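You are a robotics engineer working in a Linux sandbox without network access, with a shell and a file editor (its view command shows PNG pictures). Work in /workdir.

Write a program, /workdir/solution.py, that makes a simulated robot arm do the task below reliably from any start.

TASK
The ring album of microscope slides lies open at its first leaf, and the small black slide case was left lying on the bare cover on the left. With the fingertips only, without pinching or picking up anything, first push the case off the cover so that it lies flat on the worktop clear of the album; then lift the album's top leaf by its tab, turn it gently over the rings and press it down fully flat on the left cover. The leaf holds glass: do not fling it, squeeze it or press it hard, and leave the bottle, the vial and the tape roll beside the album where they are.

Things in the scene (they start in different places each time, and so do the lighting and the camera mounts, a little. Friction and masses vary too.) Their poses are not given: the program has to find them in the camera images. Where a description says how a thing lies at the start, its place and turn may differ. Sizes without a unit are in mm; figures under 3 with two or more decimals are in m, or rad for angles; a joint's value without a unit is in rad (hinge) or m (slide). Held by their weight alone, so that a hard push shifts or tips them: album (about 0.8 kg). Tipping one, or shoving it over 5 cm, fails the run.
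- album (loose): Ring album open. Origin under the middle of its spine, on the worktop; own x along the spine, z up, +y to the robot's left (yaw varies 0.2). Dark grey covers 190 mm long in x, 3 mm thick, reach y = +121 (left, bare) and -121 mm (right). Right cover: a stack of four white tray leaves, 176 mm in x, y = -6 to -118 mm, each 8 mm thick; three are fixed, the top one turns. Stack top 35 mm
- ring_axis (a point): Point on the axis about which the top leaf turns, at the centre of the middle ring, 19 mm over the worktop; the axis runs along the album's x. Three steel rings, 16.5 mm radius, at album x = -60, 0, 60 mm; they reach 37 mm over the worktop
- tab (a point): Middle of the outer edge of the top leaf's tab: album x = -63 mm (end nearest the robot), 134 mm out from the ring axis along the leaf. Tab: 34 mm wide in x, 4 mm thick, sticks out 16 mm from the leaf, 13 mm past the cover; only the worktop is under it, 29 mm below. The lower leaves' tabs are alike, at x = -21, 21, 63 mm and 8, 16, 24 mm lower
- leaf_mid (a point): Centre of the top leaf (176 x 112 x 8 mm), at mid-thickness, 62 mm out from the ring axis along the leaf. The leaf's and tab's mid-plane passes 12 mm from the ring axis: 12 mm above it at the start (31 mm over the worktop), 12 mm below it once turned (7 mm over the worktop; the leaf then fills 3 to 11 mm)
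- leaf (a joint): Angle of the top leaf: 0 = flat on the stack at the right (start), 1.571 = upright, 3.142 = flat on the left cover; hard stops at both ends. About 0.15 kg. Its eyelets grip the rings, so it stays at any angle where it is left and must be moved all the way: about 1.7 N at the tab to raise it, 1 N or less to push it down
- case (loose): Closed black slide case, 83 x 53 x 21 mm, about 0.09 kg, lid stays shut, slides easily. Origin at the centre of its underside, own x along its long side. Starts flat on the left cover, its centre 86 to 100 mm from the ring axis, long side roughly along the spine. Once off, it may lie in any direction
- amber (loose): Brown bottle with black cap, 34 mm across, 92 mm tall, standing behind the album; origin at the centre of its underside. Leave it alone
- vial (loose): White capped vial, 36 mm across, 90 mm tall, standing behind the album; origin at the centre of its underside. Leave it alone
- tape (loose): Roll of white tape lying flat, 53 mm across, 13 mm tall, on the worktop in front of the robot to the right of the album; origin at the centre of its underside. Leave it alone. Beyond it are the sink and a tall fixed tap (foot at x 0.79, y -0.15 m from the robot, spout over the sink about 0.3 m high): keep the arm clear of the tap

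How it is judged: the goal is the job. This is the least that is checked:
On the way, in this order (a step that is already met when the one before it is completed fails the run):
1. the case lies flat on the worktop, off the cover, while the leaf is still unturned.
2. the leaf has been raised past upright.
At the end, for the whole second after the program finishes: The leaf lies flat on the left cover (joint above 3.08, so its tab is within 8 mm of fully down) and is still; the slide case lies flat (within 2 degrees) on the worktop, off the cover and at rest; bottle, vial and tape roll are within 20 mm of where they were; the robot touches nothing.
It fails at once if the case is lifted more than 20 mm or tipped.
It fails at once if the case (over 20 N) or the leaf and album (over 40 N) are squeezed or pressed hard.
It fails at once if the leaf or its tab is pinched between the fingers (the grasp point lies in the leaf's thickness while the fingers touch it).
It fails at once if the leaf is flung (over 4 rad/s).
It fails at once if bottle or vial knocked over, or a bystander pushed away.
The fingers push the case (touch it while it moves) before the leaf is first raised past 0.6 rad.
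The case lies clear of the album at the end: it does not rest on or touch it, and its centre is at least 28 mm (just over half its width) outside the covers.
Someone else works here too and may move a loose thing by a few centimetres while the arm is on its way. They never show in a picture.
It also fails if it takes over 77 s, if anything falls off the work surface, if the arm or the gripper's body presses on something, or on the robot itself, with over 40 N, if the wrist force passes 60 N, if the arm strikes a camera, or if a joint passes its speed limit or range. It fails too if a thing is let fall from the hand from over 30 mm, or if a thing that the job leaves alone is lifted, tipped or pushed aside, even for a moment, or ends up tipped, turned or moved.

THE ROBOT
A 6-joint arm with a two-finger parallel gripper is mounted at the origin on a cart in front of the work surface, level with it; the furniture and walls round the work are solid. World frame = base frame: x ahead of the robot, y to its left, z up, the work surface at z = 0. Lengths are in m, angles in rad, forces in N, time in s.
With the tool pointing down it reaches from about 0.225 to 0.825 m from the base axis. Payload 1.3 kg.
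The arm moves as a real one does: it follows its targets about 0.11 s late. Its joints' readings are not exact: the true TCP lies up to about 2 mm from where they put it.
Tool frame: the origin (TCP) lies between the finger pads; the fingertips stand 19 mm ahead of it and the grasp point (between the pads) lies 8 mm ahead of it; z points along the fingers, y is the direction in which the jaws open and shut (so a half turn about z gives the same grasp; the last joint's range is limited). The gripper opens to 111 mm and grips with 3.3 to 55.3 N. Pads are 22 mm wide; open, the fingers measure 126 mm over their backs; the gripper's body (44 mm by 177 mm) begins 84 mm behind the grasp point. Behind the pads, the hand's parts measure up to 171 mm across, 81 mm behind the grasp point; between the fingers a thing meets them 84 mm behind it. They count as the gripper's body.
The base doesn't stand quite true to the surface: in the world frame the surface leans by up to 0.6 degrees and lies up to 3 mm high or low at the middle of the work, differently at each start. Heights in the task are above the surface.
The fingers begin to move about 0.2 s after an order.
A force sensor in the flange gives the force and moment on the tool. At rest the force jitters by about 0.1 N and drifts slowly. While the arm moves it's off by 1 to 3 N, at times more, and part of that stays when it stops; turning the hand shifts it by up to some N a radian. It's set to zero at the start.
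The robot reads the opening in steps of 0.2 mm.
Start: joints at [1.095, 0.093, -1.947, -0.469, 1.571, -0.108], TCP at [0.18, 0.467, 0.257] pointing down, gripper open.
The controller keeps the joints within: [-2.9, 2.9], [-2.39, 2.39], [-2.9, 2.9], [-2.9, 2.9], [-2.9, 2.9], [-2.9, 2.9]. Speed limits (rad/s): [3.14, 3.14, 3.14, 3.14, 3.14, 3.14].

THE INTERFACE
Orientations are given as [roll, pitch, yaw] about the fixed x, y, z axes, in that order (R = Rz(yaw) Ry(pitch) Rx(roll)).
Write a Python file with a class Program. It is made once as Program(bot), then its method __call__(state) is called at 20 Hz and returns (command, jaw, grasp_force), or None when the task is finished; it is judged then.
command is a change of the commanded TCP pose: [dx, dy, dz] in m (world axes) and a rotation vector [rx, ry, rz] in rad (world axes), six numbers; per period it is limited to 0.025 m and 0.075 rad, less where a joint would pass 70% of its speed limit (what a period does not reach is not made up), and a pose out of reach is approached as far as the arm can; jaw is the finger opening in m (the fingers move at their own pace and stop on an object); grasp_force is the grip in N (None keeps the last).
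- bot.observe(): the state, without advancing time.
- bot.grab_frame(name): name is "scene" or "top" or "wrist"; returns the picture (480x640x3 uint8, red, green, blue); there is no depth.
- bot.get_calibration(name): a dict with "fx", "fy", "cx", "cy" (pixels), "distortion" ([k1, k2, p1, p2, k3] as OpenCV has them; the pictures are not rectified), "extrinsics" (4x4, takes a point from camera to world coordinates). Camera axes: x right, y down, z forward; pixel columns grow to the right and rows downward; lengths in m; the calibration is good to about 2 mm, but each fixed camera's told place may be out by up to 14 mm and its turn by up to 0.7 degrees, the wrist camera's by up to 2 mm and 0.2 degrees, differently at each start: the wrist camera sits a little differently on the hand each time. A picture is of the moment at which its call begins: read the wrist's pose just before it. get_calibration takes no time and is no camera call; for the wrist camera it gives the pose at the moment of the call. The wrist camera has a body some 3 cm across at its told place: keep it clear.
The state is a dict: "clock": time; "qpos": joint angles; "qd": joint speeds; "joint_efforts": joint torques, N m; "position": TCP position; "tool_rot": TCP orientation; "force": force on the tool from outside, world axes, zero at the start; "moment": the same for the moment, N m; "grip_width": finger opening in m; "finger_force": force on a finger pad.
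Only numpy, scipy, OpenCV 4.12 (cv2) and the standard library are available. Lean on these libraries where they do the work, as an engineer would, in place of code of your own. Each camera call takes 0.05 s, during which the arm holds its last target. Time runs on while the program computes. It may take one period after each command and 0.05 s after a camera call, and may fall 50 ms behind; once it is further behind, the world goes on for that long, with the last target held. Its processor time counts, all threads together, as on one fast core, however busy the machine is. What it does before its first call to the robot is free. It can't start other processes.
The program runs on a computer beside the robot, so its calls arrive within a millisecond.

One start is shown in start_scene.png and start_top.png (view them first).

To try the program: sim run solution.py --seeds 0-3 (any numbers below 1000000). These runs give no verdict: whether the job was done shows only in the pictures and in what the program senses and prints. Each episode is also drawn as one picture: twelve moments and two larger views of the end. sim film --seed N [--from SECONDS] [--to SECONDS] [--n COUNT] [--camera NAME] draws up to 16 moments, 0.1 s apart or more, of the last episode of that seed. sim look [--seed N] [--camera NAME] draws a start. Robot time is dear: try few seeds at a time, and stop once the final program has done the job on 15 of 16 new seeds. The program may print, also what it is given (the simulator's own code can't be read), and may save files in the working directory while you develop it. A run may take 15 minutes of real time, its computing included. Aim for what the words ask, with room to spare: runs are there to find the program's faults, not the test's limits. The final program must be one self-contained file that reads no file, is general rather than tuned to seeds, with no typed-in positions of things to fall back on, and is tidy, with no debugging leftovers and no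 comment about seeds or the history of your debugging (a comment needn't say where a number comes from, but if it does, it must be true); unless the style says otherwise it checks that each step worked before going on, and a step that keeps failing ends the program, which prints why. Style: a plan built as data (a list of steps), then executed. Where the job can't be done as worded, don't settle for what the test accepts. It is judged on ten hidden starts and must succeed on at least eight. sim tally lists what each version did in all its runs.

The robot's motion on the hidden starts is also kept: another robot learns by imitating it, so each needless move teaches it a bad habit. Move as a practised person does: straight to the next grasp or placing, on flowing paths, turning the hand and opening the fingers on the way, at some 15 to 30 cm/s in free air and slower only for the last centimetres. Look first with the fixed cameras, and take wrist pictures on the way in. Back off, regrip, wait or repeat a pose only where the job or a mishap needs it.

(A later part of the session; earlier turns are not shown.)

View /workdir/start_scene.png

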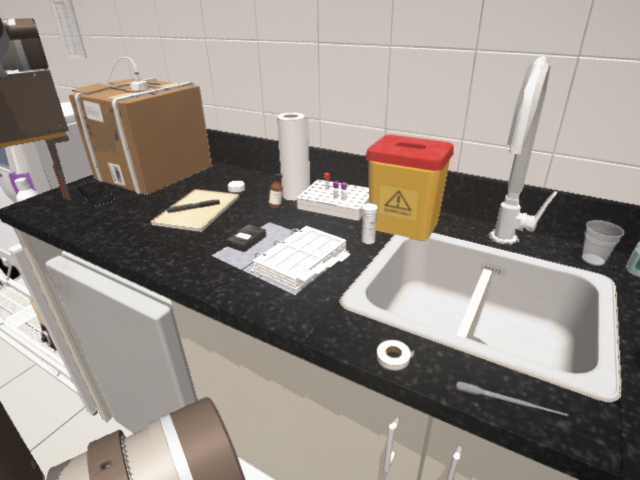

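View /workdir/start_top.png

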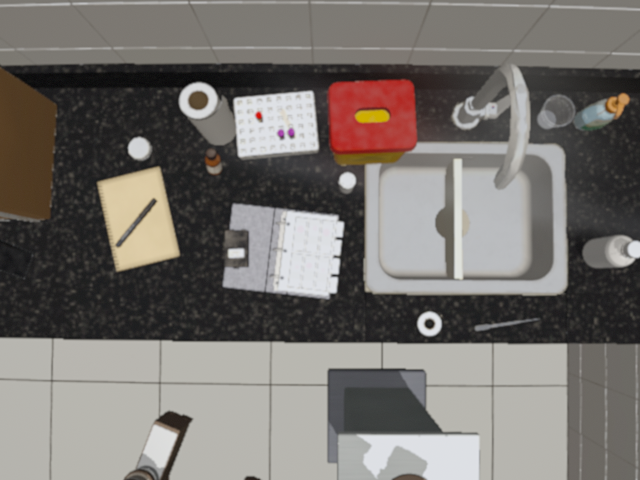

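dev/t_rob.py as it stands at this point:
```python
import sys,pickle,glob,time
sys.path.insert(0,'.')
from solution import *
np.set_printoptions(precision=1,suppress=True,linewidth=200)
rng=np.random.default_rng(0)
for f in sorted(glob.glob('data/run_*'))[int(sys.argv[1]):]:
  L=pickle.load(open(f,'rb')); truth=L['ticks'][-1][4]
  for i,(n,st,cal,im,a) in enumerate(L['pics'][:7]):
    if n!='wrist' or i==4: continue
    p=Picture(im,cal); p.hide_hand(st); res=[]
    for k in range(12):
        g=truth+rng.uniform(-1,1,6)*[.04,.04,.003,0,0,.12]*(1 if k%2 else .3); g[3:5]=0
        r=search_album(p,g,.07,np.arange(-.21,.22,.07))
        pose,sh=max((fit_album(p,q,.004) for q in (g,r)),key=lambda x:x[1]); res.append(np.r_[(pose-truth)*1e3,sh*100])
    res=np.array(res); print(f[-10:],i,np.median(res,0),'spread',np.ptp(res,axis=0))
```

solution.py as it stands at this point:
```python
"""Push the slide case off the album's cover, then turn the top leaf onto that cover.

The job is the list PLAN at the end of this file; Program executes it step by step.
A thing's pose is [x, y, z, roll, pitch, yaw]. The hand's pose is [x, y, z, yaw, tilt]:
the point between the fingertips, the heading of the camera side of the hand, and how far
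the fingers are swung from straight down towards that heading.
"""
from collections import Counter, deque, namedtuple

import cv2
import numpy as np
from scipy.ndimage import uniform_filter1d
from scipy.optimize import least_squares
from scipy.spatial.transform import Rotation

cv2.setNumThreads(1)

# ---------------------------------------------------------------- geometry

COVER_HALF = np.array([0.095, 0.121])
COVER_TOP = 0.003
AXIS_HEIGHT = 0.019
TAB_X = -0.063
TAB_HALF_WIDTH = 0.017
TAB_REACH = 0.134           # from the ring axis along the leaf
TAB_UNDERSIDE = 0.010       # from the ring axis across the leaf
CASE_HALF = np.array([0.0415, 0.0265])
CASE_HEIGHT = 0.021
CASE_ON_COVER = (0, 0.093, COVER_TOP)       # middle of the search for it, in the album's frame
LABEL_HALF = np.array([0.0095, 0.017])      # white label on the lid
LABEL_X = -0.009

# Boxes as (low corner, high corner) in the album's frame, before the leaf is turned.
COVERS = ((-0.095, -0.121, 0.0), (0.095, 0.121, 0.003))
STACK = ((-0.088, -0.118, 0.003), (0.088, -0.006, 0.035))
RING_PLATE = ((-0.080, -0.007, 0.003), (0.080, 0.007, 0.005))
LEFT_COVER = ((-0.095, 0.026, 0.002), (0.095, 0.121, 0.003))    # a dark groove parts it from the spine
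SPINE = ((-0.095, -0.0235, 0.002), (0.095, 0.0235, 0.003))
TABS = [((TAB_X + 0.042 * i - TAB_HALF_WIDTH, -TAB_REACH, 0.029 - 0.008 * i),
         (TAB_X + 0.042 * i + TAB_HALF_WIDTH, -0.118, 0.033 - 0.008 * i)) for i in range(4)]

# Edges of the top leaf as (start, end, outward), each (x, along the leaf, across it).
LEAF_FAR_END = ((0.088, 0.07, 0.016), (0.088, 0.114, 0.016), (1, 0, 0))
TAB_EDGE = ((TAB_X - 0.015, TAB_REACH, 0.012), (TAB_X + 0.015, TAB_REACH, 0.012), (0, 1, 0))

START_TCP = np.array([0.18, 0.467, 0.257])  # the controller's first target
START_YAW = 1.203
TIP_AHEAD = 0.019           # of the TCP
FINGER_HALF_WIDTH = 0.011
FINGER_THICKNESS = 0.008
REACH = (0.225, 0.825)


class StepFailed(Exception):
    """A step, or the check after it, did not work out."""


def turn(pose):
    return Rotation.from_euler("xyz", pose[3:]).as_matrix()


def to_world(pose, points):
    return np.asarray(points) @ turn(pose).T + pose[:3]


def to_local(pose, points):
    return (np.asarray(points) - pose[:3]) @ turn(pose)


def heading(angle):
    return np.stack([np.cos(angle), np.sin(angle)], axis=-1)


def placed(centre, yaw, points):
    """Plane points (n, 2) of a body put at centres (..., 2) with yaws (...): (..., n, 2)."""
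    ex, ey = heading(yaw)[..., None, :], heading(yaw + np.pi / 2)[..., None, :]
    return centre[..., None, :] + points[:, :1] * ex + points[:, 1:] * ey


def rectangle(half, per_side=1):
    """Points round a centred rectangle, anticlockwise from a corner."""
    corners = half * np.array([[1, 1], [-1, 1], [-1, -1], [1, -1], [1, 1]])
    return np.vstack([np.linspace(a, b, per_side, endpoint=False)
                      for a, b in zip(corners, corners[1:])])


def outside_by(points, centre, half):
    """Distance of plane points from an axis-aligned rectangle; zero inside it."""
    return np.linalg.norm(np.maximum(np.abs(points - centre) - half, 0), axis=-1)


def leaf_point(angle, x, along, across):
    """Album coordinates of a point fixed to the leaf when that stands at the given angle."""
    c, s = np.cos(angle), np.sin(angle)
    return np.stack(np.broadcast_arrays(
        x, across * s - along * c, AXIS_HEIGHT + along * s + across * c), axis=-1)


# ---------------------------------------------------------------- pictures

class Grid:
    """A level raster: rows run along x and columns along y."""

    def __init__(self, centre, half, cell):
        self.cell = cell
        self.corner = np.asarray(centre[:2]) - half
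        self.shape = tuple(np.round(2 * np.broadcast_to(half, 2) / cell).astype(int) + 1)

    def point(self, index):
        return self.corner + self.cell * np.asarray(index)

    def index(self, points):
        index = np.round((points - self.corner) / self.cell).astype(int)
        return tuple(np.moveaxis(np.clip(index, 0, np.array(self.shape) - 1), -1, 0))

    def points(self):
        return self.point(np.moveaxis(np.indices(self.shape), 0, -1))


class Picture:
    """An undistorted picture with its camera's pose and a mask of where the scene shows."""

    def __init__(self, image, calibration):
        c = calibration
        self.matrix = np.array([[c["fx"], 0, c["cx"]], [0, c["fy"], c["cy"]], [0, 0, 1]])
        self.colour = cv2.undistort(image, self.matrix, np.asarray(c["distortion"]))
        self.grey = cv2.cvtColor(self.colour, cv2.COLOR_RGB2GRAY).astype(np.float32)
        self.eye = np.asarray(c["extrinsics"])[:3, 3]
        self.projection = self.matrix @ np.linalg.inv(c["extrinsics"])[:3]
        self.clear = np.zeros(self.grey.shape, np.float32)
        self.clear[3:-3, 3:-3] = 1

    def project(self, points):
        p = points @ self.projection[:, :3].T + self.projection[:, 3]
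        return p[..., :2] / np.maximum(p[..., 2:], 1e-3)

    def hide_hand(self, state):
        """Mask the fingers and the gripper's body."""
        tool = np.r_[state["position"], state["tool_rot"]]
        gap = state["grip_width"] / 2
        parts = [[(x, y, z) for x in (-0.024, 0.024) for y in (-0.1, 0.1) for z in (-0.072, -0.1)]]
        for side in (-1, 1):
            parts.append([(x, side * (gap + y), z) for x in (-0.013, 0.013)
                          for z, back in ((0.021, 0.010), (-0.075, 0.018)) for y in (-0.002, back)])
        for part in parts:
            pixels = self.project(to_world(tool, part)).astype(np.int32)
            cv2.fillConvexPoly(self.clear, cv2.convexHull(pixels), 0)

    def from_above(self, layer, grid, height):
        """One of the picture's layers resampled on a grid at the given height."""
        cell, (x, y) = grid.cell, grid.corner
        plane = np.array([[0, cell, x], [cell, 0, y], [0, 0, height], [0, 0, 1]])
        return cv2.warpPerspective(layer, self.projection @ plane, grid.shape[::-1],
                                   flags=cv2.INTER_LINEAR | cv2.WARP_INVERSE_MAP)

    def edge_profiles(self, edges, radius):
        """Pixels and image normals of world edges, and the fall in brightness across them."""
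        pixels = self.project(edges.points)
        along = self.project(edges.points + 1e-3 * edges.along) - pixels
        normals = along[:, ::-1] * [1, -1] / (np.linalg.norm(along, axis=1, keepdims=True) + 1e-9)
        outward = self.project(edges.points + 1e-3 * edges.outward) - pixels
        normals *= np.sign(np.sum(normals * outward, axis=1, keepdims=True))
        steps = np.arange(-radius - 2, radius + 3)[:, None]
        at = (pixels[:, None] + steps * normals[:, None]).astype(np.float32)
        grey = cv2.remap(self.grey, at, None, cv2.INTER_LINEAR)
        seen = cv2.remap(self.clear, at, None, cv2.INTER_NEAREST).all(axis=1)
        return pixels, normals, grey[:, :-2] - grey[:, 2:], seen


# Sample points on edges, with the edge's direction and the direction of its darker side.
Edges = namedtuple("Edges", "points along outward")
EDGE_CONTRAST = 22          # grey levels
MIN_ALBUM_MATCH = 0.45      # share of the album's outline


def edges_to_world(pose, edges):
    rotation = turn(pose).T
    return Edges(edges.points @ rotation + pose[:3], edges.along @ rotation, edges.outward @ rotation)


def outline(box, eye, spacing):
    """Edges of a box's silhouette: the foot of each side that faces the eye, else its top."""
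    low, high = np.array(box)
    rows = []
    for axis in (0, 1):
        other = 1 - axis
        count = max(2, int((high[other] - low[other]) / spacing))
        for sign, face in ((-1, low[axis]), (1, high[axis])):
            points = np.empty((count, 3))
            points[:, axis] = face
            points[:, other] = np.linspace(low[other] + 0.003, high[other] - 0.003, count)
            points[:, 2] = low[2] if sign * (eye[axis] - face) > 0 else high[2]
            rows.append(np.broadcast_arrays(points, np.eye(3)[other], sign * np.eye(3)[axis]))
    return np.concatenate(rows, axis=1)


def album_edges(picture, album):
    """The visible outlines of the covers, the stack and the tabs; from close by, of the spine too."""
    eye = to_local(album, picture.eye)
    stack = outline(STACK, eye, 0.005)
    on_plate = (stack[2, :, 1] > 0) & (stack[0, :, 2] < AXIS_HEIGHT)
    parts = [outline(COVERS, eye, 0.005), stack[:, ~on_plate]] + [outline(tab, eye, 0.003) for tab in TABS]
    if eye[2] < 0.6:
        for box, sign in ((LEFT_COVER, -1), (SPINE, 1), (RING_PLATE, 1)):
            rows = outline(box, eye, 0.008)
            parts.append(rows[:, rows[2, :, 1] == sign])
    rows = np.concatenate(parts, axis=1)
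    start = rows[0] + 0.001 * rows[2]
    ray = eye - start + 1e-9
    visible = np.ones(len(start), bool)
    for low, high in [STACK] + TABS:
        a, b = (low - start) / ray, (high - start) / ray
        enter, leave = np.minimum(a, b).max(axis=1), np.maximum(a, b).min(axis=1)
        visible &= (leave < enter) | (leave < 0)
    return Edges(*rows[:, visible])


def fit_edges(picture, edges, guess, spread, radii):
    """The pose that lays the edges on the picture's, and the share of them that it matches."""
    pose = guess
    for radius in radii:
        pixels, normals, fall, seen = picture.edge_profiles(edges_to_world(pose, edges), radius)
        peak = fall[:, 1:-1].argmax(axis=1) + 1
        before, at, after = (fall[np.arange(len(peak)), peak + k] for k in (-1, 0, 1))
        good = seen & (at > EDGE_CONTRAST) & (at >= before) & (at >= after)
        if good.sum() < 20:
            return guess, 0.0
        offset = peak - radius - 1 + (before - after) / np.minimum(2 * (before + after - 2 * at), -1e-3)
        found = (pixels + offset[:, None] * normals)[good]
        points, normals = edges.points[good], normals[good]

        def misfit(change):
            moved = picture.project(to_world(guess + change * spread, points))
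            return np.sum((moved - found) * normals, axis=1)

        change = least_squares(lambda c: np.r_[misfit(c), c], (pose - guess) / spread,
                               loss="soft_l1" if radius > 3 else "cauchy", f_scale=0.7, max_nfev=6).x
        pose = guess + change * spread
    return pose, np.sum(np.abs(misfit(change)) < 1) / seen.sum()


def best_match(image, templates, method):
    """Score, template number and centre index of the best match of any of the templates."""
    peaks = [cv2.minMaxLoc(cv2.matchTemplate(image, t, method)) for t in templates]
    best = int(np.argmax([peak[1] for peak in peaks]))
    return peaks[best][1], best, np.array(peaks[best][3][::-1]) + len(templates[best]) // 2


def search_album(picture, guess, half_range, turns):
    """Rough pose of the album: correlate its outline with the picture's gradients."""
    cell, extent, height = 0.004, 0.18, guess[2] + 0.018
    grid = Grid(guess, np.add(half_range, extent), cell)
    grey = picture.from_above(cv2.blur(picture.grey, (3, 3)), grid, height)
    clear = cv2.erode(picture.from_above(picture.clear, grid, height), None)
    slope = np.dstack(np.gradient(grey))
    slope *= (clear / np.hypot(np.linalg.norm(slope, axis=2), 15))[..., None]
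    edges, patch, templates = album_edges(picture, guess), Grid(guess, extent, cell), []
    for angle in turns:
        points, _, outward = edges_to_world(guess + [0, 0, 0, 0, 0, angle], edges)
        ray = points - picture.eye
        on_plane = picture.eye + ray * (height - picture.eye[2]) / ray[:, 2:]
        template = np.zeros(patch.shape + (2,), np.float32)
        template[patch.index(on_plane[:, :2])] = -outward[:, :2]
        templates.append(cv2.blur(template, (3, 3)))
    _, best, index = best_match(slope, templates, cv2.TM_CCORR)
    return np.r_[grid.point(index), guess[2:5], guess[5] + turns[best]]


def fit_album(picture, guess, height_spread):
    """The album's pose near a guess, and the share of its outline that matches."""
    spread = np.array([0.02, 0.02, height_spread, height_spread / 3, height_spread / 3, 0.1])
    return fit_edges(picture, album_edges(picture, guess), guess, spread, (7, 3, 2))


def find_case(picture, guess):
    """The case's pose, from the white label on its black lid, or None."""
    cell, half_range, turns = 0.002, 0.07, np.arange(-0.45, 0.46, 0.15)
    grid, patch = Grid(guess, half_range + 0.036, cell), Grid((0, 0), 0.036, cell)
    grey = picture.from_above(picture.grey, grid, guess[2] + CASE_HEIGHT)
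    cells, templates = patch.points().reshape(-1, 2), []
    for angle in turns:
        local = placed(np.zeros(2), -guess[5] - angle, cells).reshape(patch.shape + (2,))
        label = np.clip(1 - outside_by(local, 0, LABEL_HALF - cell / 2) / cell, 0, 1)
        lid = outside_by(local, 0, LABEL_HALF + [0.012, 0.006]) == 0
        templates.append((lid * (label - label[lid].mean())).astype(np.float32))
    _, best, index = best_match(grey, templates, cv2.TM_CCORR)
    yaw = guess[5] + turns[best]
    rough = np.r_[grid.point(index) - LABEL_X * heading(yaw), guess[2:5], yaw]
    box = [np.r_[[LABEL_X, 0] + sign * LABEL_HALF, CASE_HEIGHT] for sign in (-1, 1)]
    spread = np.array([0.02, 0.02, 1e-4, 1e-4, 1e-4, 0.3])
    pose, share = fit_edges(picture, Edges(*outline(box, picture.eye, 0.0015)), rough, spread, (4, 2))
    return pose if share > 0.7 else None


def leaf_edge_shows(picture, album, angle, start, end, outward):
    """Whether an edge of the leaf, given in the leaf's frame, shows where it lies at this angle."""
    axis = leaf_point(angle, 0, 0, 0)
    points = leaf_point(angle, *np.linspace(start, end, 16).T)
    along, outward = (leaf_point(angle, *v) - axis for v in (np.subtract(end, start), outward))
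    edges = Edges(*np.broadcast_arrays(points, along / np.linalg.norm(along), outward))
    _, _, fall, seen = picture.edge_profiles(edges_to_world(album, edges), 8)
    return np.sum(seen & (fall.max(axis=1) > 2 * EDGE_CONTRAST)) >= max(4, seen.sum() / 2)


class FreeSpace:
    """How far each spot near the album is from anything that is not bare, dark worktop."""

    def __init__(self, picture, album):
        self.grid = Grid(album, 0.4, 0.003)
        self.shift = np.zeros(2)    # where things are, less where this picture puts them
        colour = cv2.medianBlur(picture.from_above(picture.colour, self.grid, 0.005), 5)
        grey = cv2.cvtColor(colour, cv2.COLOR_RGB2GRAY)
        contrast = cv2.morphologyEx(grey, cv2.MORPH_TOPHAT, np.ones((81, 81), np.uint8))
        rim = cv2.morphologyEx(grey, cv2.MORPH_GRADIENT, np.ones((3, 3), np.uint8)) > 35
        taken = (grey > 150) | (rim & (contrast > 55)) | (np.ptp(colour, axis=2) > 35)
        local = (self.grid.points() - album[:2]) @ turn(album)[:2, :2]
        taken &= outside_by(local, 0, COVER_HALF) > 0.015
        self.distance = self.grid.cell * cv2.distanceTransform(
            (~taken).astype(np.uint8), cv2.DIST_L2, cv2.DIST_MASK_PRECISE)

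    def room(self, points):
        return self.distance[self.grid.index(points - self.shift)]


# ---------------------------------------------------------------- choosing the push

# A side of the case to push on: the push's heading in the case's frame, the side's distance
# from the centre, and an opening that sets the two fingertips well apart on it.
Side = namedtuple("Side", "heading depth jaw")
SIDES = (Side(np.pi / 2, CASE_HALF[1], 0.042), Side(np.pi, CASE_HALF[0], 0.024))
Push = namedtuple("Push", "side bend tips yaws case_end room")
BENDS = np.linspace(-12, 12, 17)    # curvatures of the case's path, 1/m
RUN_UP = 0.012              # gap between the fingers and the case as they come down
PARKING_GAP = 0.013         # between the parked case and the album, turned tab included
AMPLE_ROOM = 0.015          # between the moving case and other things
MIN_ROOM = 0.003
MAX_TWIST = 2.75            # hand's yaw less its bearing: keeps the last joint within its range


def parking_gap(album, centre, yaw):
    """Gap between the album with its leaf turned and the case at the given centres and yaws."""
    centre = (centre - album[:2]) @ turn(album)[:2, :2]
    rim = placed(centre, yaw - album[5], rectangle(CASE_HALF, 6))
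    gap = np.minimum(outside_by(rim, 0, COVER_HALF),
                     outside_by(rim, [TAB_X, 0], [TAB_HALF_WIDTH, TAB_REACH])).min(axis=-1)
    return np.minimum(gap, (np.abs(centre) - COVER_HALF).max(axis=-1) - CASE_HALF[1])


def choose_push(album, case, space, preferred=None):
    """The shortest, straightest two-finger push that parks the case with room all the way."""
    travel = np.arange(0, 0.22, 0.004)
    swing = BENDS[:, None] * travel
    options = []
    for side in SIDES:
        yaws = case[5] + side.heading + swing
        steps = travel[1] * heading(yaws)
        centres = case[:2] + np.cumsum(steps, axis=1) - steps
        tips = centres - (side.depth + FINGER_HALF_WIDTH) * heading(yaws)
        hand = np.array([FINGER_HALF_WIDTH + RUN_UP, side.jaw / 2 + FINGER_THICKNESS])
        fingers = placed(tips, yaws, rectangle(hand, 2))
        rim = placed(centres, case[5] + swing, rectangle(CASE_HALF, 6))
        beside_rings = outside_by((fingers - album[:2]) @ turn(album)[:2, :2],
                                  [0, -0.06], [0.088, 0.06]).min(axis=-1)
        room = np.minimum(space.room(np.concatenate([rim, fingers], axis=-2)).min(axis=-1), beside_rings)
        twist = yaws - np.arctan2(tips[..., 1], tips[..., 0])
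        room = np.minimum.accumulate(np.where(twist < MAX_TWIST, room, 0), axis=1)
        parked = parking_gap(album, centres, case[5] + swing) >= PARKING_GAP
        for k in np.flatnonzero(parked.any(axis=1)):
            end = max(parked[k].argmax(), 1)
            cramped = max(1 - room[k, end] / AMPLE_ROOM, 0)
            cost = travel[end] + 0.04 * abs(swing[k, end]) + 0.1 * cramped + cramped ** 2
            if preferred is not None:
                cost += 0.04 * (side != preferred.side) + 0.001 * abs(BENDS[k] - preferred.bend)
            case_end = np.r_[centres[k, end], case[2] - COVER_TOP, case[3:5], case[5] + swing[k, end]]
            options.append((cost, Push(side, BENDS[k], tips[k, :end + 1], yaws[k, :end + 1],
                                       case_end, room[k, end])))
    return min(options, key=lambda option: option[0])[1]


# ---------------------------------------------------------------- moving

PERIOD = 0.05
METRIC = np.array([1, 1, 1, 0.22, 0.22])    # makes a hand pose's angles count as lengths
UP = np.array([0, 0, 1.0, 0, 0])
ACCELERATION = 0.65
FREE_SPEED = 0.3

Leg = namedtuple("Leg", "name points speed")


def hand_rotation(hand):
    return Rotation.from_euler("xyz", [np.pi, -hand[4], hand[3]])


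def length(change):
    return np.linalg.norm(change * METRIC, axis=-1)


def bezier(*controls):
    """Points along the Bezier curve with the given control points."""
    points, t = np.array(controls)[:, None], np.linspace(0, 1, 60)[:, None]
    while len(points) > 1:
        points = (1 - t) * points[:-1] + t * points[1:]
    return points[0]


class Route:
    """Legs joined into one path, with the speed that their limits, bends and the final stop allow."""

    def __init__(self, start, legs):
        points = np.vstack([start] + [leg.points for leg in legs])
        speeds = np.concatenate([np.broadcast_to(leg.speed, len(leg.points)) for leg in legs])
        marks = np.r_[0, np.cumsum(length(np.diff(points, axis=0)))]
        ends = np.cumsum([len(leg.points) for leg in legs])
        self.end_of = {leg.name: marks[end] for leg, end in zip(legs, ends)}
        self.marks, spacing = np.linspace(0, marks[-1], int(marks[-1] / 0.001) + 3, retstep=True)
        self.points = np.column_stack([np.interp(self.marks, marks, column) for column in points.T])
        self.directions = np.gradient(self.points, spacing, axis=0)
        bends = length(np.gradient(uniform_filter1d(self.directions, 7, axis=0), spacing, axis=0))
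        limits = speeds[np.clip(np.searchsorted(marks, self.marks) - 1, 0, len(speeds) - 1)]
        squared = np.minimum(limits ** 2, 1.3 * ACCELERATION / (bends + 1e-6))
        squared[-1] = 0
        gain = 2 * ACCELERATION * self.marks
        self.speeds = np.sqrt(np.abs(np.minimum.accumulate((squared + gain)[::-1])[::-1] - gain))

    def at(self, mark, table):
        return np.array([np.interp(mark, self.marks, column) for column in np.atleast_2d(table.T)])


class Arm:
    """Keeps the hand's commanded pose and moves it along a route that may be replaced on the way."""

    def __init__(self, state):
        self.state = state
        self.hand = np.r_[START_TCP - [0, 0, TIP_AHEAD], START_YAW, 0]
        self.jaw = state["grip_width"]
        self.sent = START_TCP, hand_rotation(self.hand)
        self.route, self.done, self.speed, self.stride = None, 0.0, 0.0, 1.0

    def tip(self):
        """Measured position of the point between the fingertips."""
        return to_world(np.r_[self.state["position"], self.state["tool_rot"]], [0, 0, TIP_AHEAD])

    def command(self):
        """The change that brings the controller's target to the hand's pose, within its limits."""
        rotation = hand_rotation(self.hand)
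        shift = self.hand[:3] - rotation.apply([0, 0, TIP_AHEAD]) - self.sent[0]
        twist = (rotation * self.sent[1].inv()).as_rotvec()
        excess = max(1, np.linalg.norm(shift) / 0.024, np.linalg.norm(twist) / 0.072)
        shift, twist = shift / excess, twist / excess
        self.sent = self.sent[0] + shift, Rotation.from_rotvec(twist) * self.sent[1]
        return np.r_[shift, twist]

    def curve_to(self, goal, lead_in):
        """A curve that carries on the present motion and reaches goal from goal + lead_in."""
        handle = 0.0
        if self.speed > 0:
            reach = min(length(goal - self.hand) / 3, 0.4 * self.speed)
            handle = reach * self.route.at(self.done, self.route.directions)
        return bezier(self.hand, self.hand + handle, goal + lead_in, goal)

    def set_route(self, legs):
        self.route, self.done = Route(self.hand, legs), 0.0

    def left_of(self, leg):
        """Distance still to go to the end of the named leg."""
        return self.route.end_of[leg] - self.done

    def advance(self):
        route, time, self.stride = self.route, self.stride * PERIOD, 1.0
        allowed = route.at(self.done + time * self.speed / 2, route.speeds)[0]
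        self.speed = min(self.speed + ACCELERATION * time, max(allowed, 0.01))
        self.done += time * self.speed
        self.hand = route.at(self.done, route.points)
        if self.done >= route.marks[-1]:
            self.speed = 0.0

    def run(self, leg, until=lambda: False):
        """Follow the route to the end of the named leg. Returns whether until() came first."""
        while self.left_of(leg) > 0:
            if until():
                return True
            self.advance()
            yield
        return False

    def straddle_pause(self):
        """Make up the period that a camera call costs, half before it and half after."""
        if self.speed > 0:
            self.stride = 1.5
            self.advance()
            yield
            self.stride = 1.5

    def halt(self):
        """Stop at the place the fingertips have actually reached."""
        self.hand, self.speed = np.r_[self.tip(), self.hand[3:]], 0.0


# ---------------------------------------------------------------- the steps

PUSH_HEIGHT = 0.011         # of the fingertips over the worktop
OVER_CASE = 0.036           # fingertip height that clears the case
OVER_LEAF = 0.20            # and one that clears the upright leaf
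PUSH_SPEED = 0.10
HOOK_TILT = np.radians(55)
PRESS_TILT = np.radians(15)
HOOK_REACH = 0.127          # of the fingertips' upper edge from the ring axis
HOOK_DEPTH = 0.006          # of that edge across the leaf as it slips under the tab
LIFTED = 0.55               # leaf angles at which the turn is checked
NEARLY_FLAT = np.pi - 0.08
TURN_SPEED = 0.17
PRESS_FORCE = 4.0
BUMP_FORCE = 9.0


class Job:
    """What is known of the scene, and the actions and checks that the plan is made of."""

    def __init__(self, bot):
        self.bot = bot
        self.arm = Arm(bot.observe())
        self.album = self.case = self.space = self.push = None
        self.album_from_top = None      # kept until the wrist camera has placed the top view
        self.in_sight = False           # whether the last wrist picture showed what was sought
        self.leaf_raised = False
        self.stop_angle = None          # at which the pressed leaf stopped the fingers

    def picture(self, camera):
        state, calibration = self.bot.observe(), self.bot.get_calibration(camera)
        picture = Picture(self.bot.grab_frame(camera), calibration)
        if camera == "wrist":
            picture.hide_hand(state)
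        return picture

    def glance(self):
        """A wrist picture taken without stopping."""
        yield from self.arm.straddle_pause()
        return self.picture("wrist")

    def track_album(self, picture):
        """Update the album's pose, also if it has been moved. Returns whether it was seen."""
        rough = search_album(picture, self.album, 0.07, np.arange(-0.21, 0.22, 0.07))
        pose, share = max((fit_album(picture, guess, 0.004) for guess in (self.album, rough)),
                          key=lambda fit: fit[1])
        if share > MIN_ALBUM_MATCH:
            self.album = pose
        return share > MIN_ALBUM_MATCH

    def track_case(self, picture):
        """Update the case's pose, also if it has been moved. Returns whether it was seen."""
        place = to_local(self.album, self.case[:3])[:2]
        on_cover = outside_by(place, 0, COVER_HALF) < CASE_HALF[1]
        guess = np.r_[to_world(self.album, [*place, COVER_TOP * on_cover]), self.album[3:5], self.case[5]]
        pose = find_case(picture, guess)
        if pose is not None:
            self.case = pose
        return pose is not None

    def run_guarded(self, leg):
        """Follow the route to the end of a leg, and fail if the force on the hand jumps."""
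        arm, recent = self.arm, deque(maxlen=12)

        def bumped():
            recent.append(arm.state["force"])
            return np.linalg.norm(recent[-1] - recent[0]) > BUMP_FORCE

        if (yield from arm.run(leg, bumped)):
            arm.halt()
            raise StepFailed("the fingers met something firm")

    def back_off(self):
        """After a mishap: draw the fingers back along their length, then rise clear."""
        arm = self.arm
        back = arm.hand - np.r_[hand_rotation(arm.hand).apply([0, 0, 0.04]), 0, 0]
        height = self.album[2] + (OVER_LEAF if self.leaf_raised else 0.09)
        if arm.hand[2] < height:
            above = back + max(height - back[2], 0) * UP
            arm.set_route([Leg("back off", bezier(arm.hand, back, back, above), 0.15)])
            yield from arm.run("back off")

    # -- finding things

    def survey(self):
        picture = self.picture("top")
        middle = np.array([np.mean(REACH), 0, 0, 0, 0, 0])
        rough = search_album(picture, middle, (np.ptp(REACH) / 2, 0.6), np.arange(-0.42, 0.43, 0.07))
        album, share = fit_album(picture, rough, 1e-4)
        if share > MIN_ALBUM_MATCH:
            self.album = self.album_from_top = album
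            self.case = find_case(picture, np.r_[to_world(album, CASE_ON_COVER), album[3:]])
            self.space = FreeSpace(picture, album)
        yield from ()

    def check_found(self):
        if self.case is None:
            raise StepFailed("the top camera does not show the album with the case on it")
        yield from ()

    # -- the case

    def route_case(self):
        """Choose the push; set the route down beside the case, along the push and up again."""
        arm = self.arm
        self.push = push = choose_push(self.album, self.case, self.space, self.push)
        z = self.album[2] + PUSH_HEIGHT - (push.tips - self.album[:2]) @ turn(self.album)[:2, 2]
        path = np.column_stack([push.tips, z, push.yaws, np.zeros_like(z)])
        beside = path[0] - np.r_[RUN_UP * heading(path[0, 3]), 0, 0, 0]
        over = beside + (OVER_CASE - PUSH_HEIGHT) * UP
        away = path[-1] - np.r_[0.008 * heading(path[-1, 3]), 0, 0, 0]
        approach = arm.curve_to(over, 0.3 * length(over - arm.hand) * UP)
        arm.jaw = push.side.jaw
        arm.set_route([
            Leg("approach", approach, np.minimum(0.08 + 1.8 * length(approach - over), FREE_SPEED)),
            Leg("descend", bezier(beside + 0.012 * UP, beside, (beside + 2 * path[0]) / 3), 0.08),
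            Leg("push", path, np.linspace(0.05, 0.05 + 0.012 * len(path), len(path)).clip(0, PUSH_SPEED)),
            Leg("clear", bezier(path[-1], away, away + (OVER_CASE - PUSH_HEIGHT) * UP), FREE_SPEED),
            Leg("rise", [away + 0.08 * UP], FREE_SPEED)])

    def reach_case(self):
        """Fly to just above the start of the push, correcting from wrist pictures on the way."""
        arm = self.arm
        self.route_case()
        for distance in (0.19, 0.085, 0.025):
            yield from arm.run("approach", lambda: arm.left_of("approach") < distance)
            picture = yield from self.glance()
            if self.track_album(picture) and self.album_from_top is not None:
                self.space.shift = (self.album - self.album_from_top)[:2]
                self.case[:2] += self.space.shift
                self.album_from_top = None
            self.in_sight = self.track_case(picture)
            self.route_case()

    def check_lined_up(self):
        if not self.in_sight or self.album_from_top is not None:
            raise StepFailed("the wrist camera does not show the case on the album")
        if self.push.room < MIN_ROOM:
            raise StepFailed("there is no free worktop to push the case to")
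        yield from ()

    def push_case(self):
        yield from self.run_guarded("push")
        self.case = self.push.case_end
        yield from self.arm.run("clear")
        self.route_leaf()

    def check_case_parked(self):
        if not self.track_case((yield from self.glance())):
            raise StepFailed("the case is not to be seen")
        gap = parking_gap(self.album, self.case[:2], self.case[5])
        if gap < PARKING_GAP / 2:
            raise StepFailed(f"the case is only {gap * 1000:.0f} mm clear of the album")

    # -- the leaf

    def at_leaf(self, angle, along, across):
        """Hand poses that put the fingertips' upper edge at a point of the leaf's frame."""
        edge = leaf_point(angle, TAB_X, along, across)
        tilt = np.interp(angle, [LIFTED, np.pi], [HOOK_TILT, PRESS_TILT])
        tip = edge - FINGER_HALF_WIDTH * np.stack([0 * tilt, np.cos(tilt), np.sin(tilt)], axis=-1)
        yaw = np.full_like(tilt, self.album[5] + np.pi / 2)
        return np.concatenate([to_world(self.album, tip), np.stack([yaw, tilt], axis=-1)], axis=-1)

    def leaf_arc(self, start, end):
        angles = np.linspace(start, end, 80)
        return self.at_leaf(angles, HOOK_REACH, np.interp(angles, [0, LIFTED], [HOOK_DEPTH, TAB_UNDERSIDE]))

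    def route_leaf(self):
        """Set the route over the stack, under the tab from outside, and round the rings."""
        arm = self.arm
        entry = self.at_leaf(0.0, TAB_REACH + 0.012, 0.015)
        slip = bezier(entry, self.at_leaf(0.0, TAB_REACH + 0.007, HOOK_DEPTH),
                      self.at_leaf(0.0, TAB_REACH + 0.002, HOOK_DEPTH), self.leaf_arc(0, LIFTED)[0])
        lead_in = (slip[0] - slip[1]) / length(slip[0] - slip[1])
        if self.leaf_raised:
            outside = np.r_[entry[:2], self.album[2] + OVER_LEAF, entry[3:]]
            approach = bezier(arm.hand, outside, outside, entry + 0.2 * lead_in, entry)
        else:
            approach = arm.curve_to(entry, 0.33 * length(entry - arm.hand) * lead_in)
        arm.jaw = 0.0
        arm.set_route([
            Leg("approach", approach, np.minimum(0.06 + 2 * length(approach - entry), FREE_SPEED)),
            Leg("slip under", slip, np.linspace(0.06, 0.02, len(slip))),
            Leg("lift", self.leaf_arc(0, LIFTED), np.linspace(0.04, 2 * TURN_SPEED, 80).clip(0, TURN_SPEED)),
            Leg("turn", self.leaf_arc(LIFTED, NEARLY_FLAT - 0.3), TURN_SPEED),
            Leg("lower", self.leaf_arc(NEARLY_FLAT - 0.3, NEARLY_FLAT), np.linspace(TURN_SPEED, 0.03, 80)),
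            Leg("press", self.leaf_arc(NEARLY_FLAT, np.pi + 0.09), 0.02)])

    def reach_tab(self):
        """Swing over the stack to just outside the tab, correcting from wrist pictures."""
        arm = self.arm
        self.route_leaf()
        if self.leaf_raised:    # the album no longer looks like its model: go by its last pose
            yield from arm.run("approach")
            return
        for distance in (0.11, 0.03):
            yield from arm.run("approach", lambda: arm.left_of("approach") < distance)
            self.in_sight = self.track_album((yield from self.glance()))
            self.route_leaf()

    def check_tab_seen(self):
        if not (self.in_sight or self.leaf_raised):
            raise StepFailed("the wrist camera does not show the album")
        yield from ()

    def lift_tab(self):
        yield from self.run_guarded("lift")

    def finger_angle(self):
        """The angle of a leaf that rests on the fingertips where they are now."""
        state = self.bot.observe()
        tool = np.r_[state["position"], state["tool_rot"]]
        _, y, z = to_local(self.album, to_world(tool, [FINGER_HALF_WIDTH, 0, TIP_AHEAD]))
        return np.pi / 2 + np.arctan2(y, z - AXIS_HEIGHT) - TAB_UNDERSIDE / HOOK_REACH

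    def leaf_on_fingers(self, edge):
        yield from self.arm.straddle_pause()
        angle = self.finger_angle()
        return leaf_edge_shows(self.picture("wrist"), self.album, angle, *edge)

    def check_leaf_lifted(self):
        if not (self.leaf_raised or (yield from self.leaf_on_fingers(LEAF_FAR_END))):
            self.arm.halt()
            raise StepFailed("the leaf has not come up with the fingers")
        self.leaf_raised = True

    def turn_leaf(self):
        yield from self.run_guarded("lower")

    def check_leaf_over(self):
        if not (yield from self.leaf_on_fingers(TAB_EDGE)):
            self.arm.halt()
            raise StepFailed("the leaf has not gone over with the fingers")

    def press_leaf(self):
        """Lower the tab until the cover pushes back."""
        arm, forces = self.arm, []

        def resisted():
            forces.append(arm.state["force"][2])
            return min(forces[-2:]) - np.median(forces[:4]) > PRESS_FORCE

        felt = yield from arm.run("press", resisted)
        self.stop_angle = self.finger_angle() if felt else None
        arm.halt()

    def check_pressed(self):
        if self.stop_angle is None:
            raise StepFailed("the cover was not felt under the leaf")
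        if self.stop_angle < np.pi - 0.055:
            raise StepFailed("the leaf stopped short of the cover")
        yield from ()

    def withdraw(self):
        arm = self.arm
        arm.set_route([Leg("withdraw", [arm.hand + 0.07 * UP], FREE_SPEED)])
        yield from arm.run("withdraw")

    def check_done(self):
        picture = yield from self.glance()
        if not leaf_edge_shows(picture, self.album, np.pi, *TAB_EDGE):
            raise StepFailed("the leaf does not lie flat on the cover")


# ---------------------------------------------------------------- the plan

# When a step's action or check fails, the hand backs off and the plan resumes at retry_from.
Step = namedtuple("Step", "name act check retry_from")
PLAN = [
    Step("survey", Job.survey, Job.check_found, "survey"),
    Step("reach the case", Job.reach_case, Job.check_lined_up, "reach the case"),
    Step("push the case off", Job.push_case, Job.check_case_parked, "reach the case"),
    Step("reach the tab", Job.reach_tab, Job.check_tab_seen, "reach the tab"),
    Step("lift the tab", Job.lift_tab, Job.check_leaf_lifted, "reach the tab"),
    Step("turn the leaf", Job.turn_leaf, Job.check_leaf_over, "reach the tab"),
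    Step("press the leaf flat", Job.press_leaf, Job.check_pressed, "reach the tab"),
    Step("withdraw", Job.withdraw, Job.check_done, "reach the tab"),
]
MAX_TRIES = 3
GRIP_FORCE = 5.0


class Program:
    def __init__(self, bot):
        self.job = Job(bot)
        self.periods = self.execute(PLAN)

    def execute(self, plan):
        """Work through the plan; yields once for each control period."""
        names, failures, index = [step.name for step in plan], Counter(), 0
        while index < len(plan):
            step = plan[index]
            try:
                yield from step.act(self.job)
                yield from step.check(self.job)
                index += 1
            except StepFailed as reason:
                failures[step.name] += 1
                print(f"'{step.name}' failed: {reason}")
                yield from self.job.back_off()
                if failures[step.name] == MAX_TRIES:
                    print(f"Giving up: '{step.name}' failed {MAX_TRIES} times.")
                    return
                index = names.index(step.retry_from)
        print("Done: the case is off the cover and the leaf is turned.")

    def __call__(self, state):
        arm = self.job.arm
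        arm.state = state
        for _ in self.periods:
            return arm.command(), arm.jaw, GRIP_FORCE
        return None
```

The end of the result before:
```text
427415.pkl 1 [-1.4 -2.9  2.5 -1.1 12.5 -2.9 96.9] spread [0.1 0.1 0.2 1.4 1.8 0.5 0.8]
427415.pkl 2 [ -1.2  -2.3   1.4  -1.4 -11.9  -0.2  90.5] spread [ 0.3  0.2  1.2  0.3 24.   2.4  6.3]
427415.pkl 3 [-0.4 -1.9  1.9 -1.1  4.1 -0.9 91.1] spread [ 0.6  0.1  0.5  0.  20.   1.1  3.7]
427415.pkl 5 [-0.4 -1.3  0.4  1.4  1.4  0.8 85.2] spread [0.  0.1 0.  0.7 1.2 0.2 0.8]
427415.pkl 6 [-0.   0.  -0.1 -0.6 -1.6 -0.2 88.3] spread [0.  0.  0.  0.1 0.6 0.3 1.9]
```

```bash
cd /workdir; python3 - <<'E'
s=open('solution.py').read()
s=s.replace('''        change = least_squares(lambda c: np.r_[misfit(c), c], (pose - guess) / spread,
                               loss="soft_l1" if radius > 3 else "cauchy", f_scale=0.7, max_nfev=6).x
''','''        def residuals(change):
            """Stray edge points count for little; a change from the guess counts in full."""
            error = misfit(change)
            return np.r_[error / np.hypot(1, 2 * error / radius), change]

        change = least_squares(residuals, (pose - guess) / spread, max_nfev=6).x
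''').replace("height_spread / 3, height_spread / 3","height_spread / 2, height_spread / 2")
open('solution.py','w').write(s)
E
OMP_NUM_THREADS=1 python3 dev/t_rob.py 0; cat solution.py dev/tail.py > dev/run.py; sim run dev/run.py --seeds 12,25,36
```

```text
427415.pkl 1 [ -0.6  -3.5  -0.4  -1.7 -11.6   0.9  90.1] spread [0.1 0.  0.1 0.1 0.1 0.2 0.1]
427415.pkl 2 [ -1.2  -2.3   1.3  -1.6 -11.8  -0.3  90.5] spread [0.  0.  0.1 0.1 0.1 0.1 0.8]
427415.pkl 3 [ -1.   -1.9   1.5  -1.2 -11.9  -0.5  88.9] spread [0.  0.  0.  0.1 0.  0.1 1.5]
427415.pkl 5 [-0.5 -1.  -0.   0.1 -9.3  1.  82.8] spread [0.  0.  0.  0.  0.1 0.1 0.4]
427415.pkl 6 [-0.   0.3 -0.4 -0.5 -8.5 -0.1 85.7] spread [0.  0.1 0.  0.1 0.2 0.3 1.2]
seed 12: ran (31.67 s, 0.07 s of it while the program computed)
  peaks (forces smoothed over 0.04 s; joint_speed as a share of its limit): {'wrist_N': 8.9, 'joint_speed': 0.4}
  printed:
        choose_push side 3.1 bend -4.5 len 156 room 22
        t 1.88 album [0.3, 0.81] d [-4.7, -11.6, 1.6, 0.3, -0.3, 2.9]
        case True d [-0.1, 1.0, 15.4] gap -57.4
        choose_push side 3.1 bend -4.5 len 156 room 22
        t 2.27 album [0.83, 0.83] d [0.2, 0.5, 0.2, -0.9, -1.1, -1.6]
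        case True d [0.5, 0.6, -2.4] gap -57.3
        choose_push side 3.1 bend -4.5 len 156 room 22
        t 2.62 album [0.94, 0.94] d [0.3, 0.3, -0.0, -1.5, -0.7, 0.6]
        case False d [0.0, 0.0, 0.0] gap -57.6
        choose_push side 3.1 bend -4.5 len 156 room 22
    'reach the case' failed: the wrist camera does not show the case on the album
        choose_push side 3.1 bend -4.5 len 156 room 22
        t 3.12 album [0.97, 0.97] d [-0.2, -0.0, -0.0, -1.6, -0.5, 0.8]
        case True d [0.1, 0.3, 6.8] gap -57.2
        choose_push side 3.1 bend -4.5 len 156 room 22
        t 3.12 album [0.97, 0.97] d [-0.0, 0.0, -0.1, -0.9, -0.4, 0.2]
        case True d [0.0, -0.1, -7.0] gap -57.3
        choose_push side 3.1 bend -4.5 len 156 room 22
        t 3.58 album [0.96, 0.96] d [0.0, 0.0, -0.0, -0.5, -0.5, -0.1]
        case True d [0.2, 0.0, 4.4] gap -57.3
        choose_push side 3.1 bend -4.5 len 156 room 22
        case True d [-2.4, 0.7, 54.2] gap 16.5
        t 8.12 album [0.93, 0.93] d [0.1, -0.1, -1.8, 1.2, 1.6, 3.1]
        t 8.57 album [0.87, 0.87] d [0.7, 1.4, -0.1, -0.9, 0.2, -0.5]
        leaf_edge_shows (True, np.float64(0.509))
        leaf_edge_shows (True, np.float64(3.053))
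    'press the leaf flat' failed: the leaf stopped short of the cover
        leaf_edge_shows (True, np.float64(3.053))
    'press the leaf flat' failed: the leaf stopped short of the cover
        leaf_edge_shows (True, np.float64(3.053))
    'press the leaf flat' failed: the leaf stopped short of the cover
    Giving up: 'press the leaf flat' failed 3 times.
    reach the case 3.5s 3.4N; push the case off 3.2s 1.8N; reach the tab 18.0s 3.8N; lift the tab 17.5s 3.4N; turn the leaf 18.3s 4.1N; press the leaf flat 17.9s 9.4N
    stop high by mm 8.4 album [537.0, 372.4, -0.2, -4.8, -1.6, -148.7] q6 min -2.33 end err [-2.5, 0.5, -5.4]
    /workdir/data/run_1799215700854.pkl
seed 25: ran (27.52 s, 0.07 s of it while the program computed)
  peaks (forces smoothed over 0.04 s; joint_speed as a share of its limit): {'wrist_N': 3.23, 'joint_speed': 0.46}
  printed:
        choose_push side 1.6 bend -1.5 len 92 room 24
        t 1.23 album [0.89, 0.89] d [7.7, 1.7, -2.3, -0.8, 0.9, -11.5]
        case True d [0.9, 1.4, 2.1] gap -58.2
        choose_push side 1.6 bend -1.5 len 92 room 25
        t 1.62 album [0.93, 0.93] d [-0.4, 1.1, 2.0, -0.7, 1.5, 0.6]
        case True d [-0.4, 1.1, -0.2] gap -58.2
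        choose_push side 1.6 bend -1.5 len 92 room 25
        t 1.98 album [0.93, 0.94] d [0.3, 0.2, 0.4, -0.6, 1.3, -0.6]
        case True d [0.1, 0.2, 3.1] gap -58.2
        choose_push side 1.6 bend -1.5 len 92 room 25
        case True d [-4.7, 1.2, 61.6] gap 13.0
        t 5.12 album [0.9, 0.9] d [0.4, 1.8, -1.0, 1.9, 4.1, 1.8]
        t 5.53 album [0.9, 0.9] d [0.6, 2.0, -0.3, -1.1, 0.1, 1.4]
        leaf_edge_shows (True, np.float64(0.489))
        leaf_edge_shows (False, np.float64(3.051))
    'turn the leaf' failed: the leaf has not gone over with the fingers
        leaf_edge_shows (False, np.float64(3.056))
    'turn the leaf' failed: the leaf has not gone over with the fingers
        leaf_edge_shows (False, np.float64(3.049))
    'turn the leaf' failed: the leaf has not gone over with the fingers
    Giving up: 'turn the leaf' failed 3 times.
    reach the case 1.9s 2.5N; push the case off 1.9s 3.1N; reach the tab 17.1s 3.6N; lift the tab 16.8s 3.0N; turn the leaf 19.1s 5.5N
    stop high by mm None album [495.6, 237.2, -1.2, -1.2, 7.9, -89.1] q6 min -2.16 end err [-2.5, 1.3, -4.7]
    /workdir/data/run_1799215696103.pkl
seed 36: ran (6.45 s, 0.05 s of it while the program computed)
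  peaks (forces smoothed over 0.04 s; joint_speed as a share of its limit): {'wrist_N': 2.87, 'joint_speed': 0.44}
  printed:
        choose_push side 3.1 bend -9.0 len 180 room 27
        t 2.00 album [0.81, 0.8] d [5.0, 5.3, 0.9, 0.2, 1.1, -3.9]
        case True d [0.2, -0.4, 22.3] gap -53.5
        choose_push side 3.1 bend -9.0 len 184 room 24
        t 2.40 album [0.89, 0.82] d [-0.0, 0.4, 0.1, -0.5, 2.0, -0.3]
        case True d [0.3, 0.4, -1.5] gap -53.6
        choose_push side 3.1 bend -9.0 len 184 room 24
        t 2.75 album [0.88, 0.88] d [-0.4, 0.4, 1.5, -0.6, 0.5, 1.4]
        case False d [0.0, 0.0, 0.0] gap -53.9
        choose_push side 3.1 bend -9.0 len 184 room 24
    'reach the case' failed: the wrist camera does not show the case on the album
        choose_push side 3.1 bend -9.0 len 184 room 24
        t 3.25 album [0.9, 0.9] d [0.0, -0.1, -0.2, -0.6, 0.6, -1.3]
        case True d [0.1, 0.0, -16.4] gap -53.8
        choose_push side 3.1 bend -9.0 len 184 room 27
        t 3.25 album [0.9, 0.9] d [-0.0, 0.0, 0.1, -0.6, 0.6, -0.2]
        case True d [-0.2, 0.1, 16.2] gap -53.8
        choose_push side 3.1 bend -9.0 len 184 room 24
        t 3.70 album [0.9, 0.9] d [0.0, 0.0, 0.1, -0.6, 0.6, -0.1]
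        case False d [0.0, 0.0, 0.0] gap -53.8
        choose_push side 3.1 bend -9.0 len 184 room 24
    'reach the case' failed: the wrist camera does not show the case on the album
        choose_push side 3.1 bend -9.0 len 184 room 24
        t 4.15 album [0.91, 0.91] d [-0.0, -0.0, -0.1, -0.6, 0.5, -0.3]
        case False d [0.0, 0.0, 0.0] gap -53.8
        choose_push side 3.1 bend -9.0 len 184 room 24
        t 4.15 album [0.9, 0.9] d [-0.0, -0.0, 0.0, -0.4, 0.4, 0.0]
        case True d [0.2, 0.1, 5.9] gap -53.7
        choose_push side 3.1 bend -9.0 len 184 room 24
        t 4.65 album [0.89, 0.89] d [0.1, 0.0, 0.1, -0.5, 0.4, -0.4]
        case False d [0.0, 0.0, 0.0] gap -53.7
        choose_push side 3.1 bend -9.0 len 184 room 24
    'reach the case' failed: the wrist camera does not show the case on the album
    Giving up: 'reach the case' failed 3 times.
    reach the case 5.2s 4.8N
    stop high by mm None album [512.7, 358.5, 2.5, -4.1, 6.7, -81.6] q6 min -2.68 end err [-0.8, 0.2, -2.5]
    /workdir/data/run_1799215671386.pkl
seed 12 drawn, picture: /workdir/pics/film_7_12.png
seed 25 drawn, picture: /workdir/pics/film_7_25.png
seed 36 drawn, picture: /workdir/pics/film_7_36.png
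3 run
```

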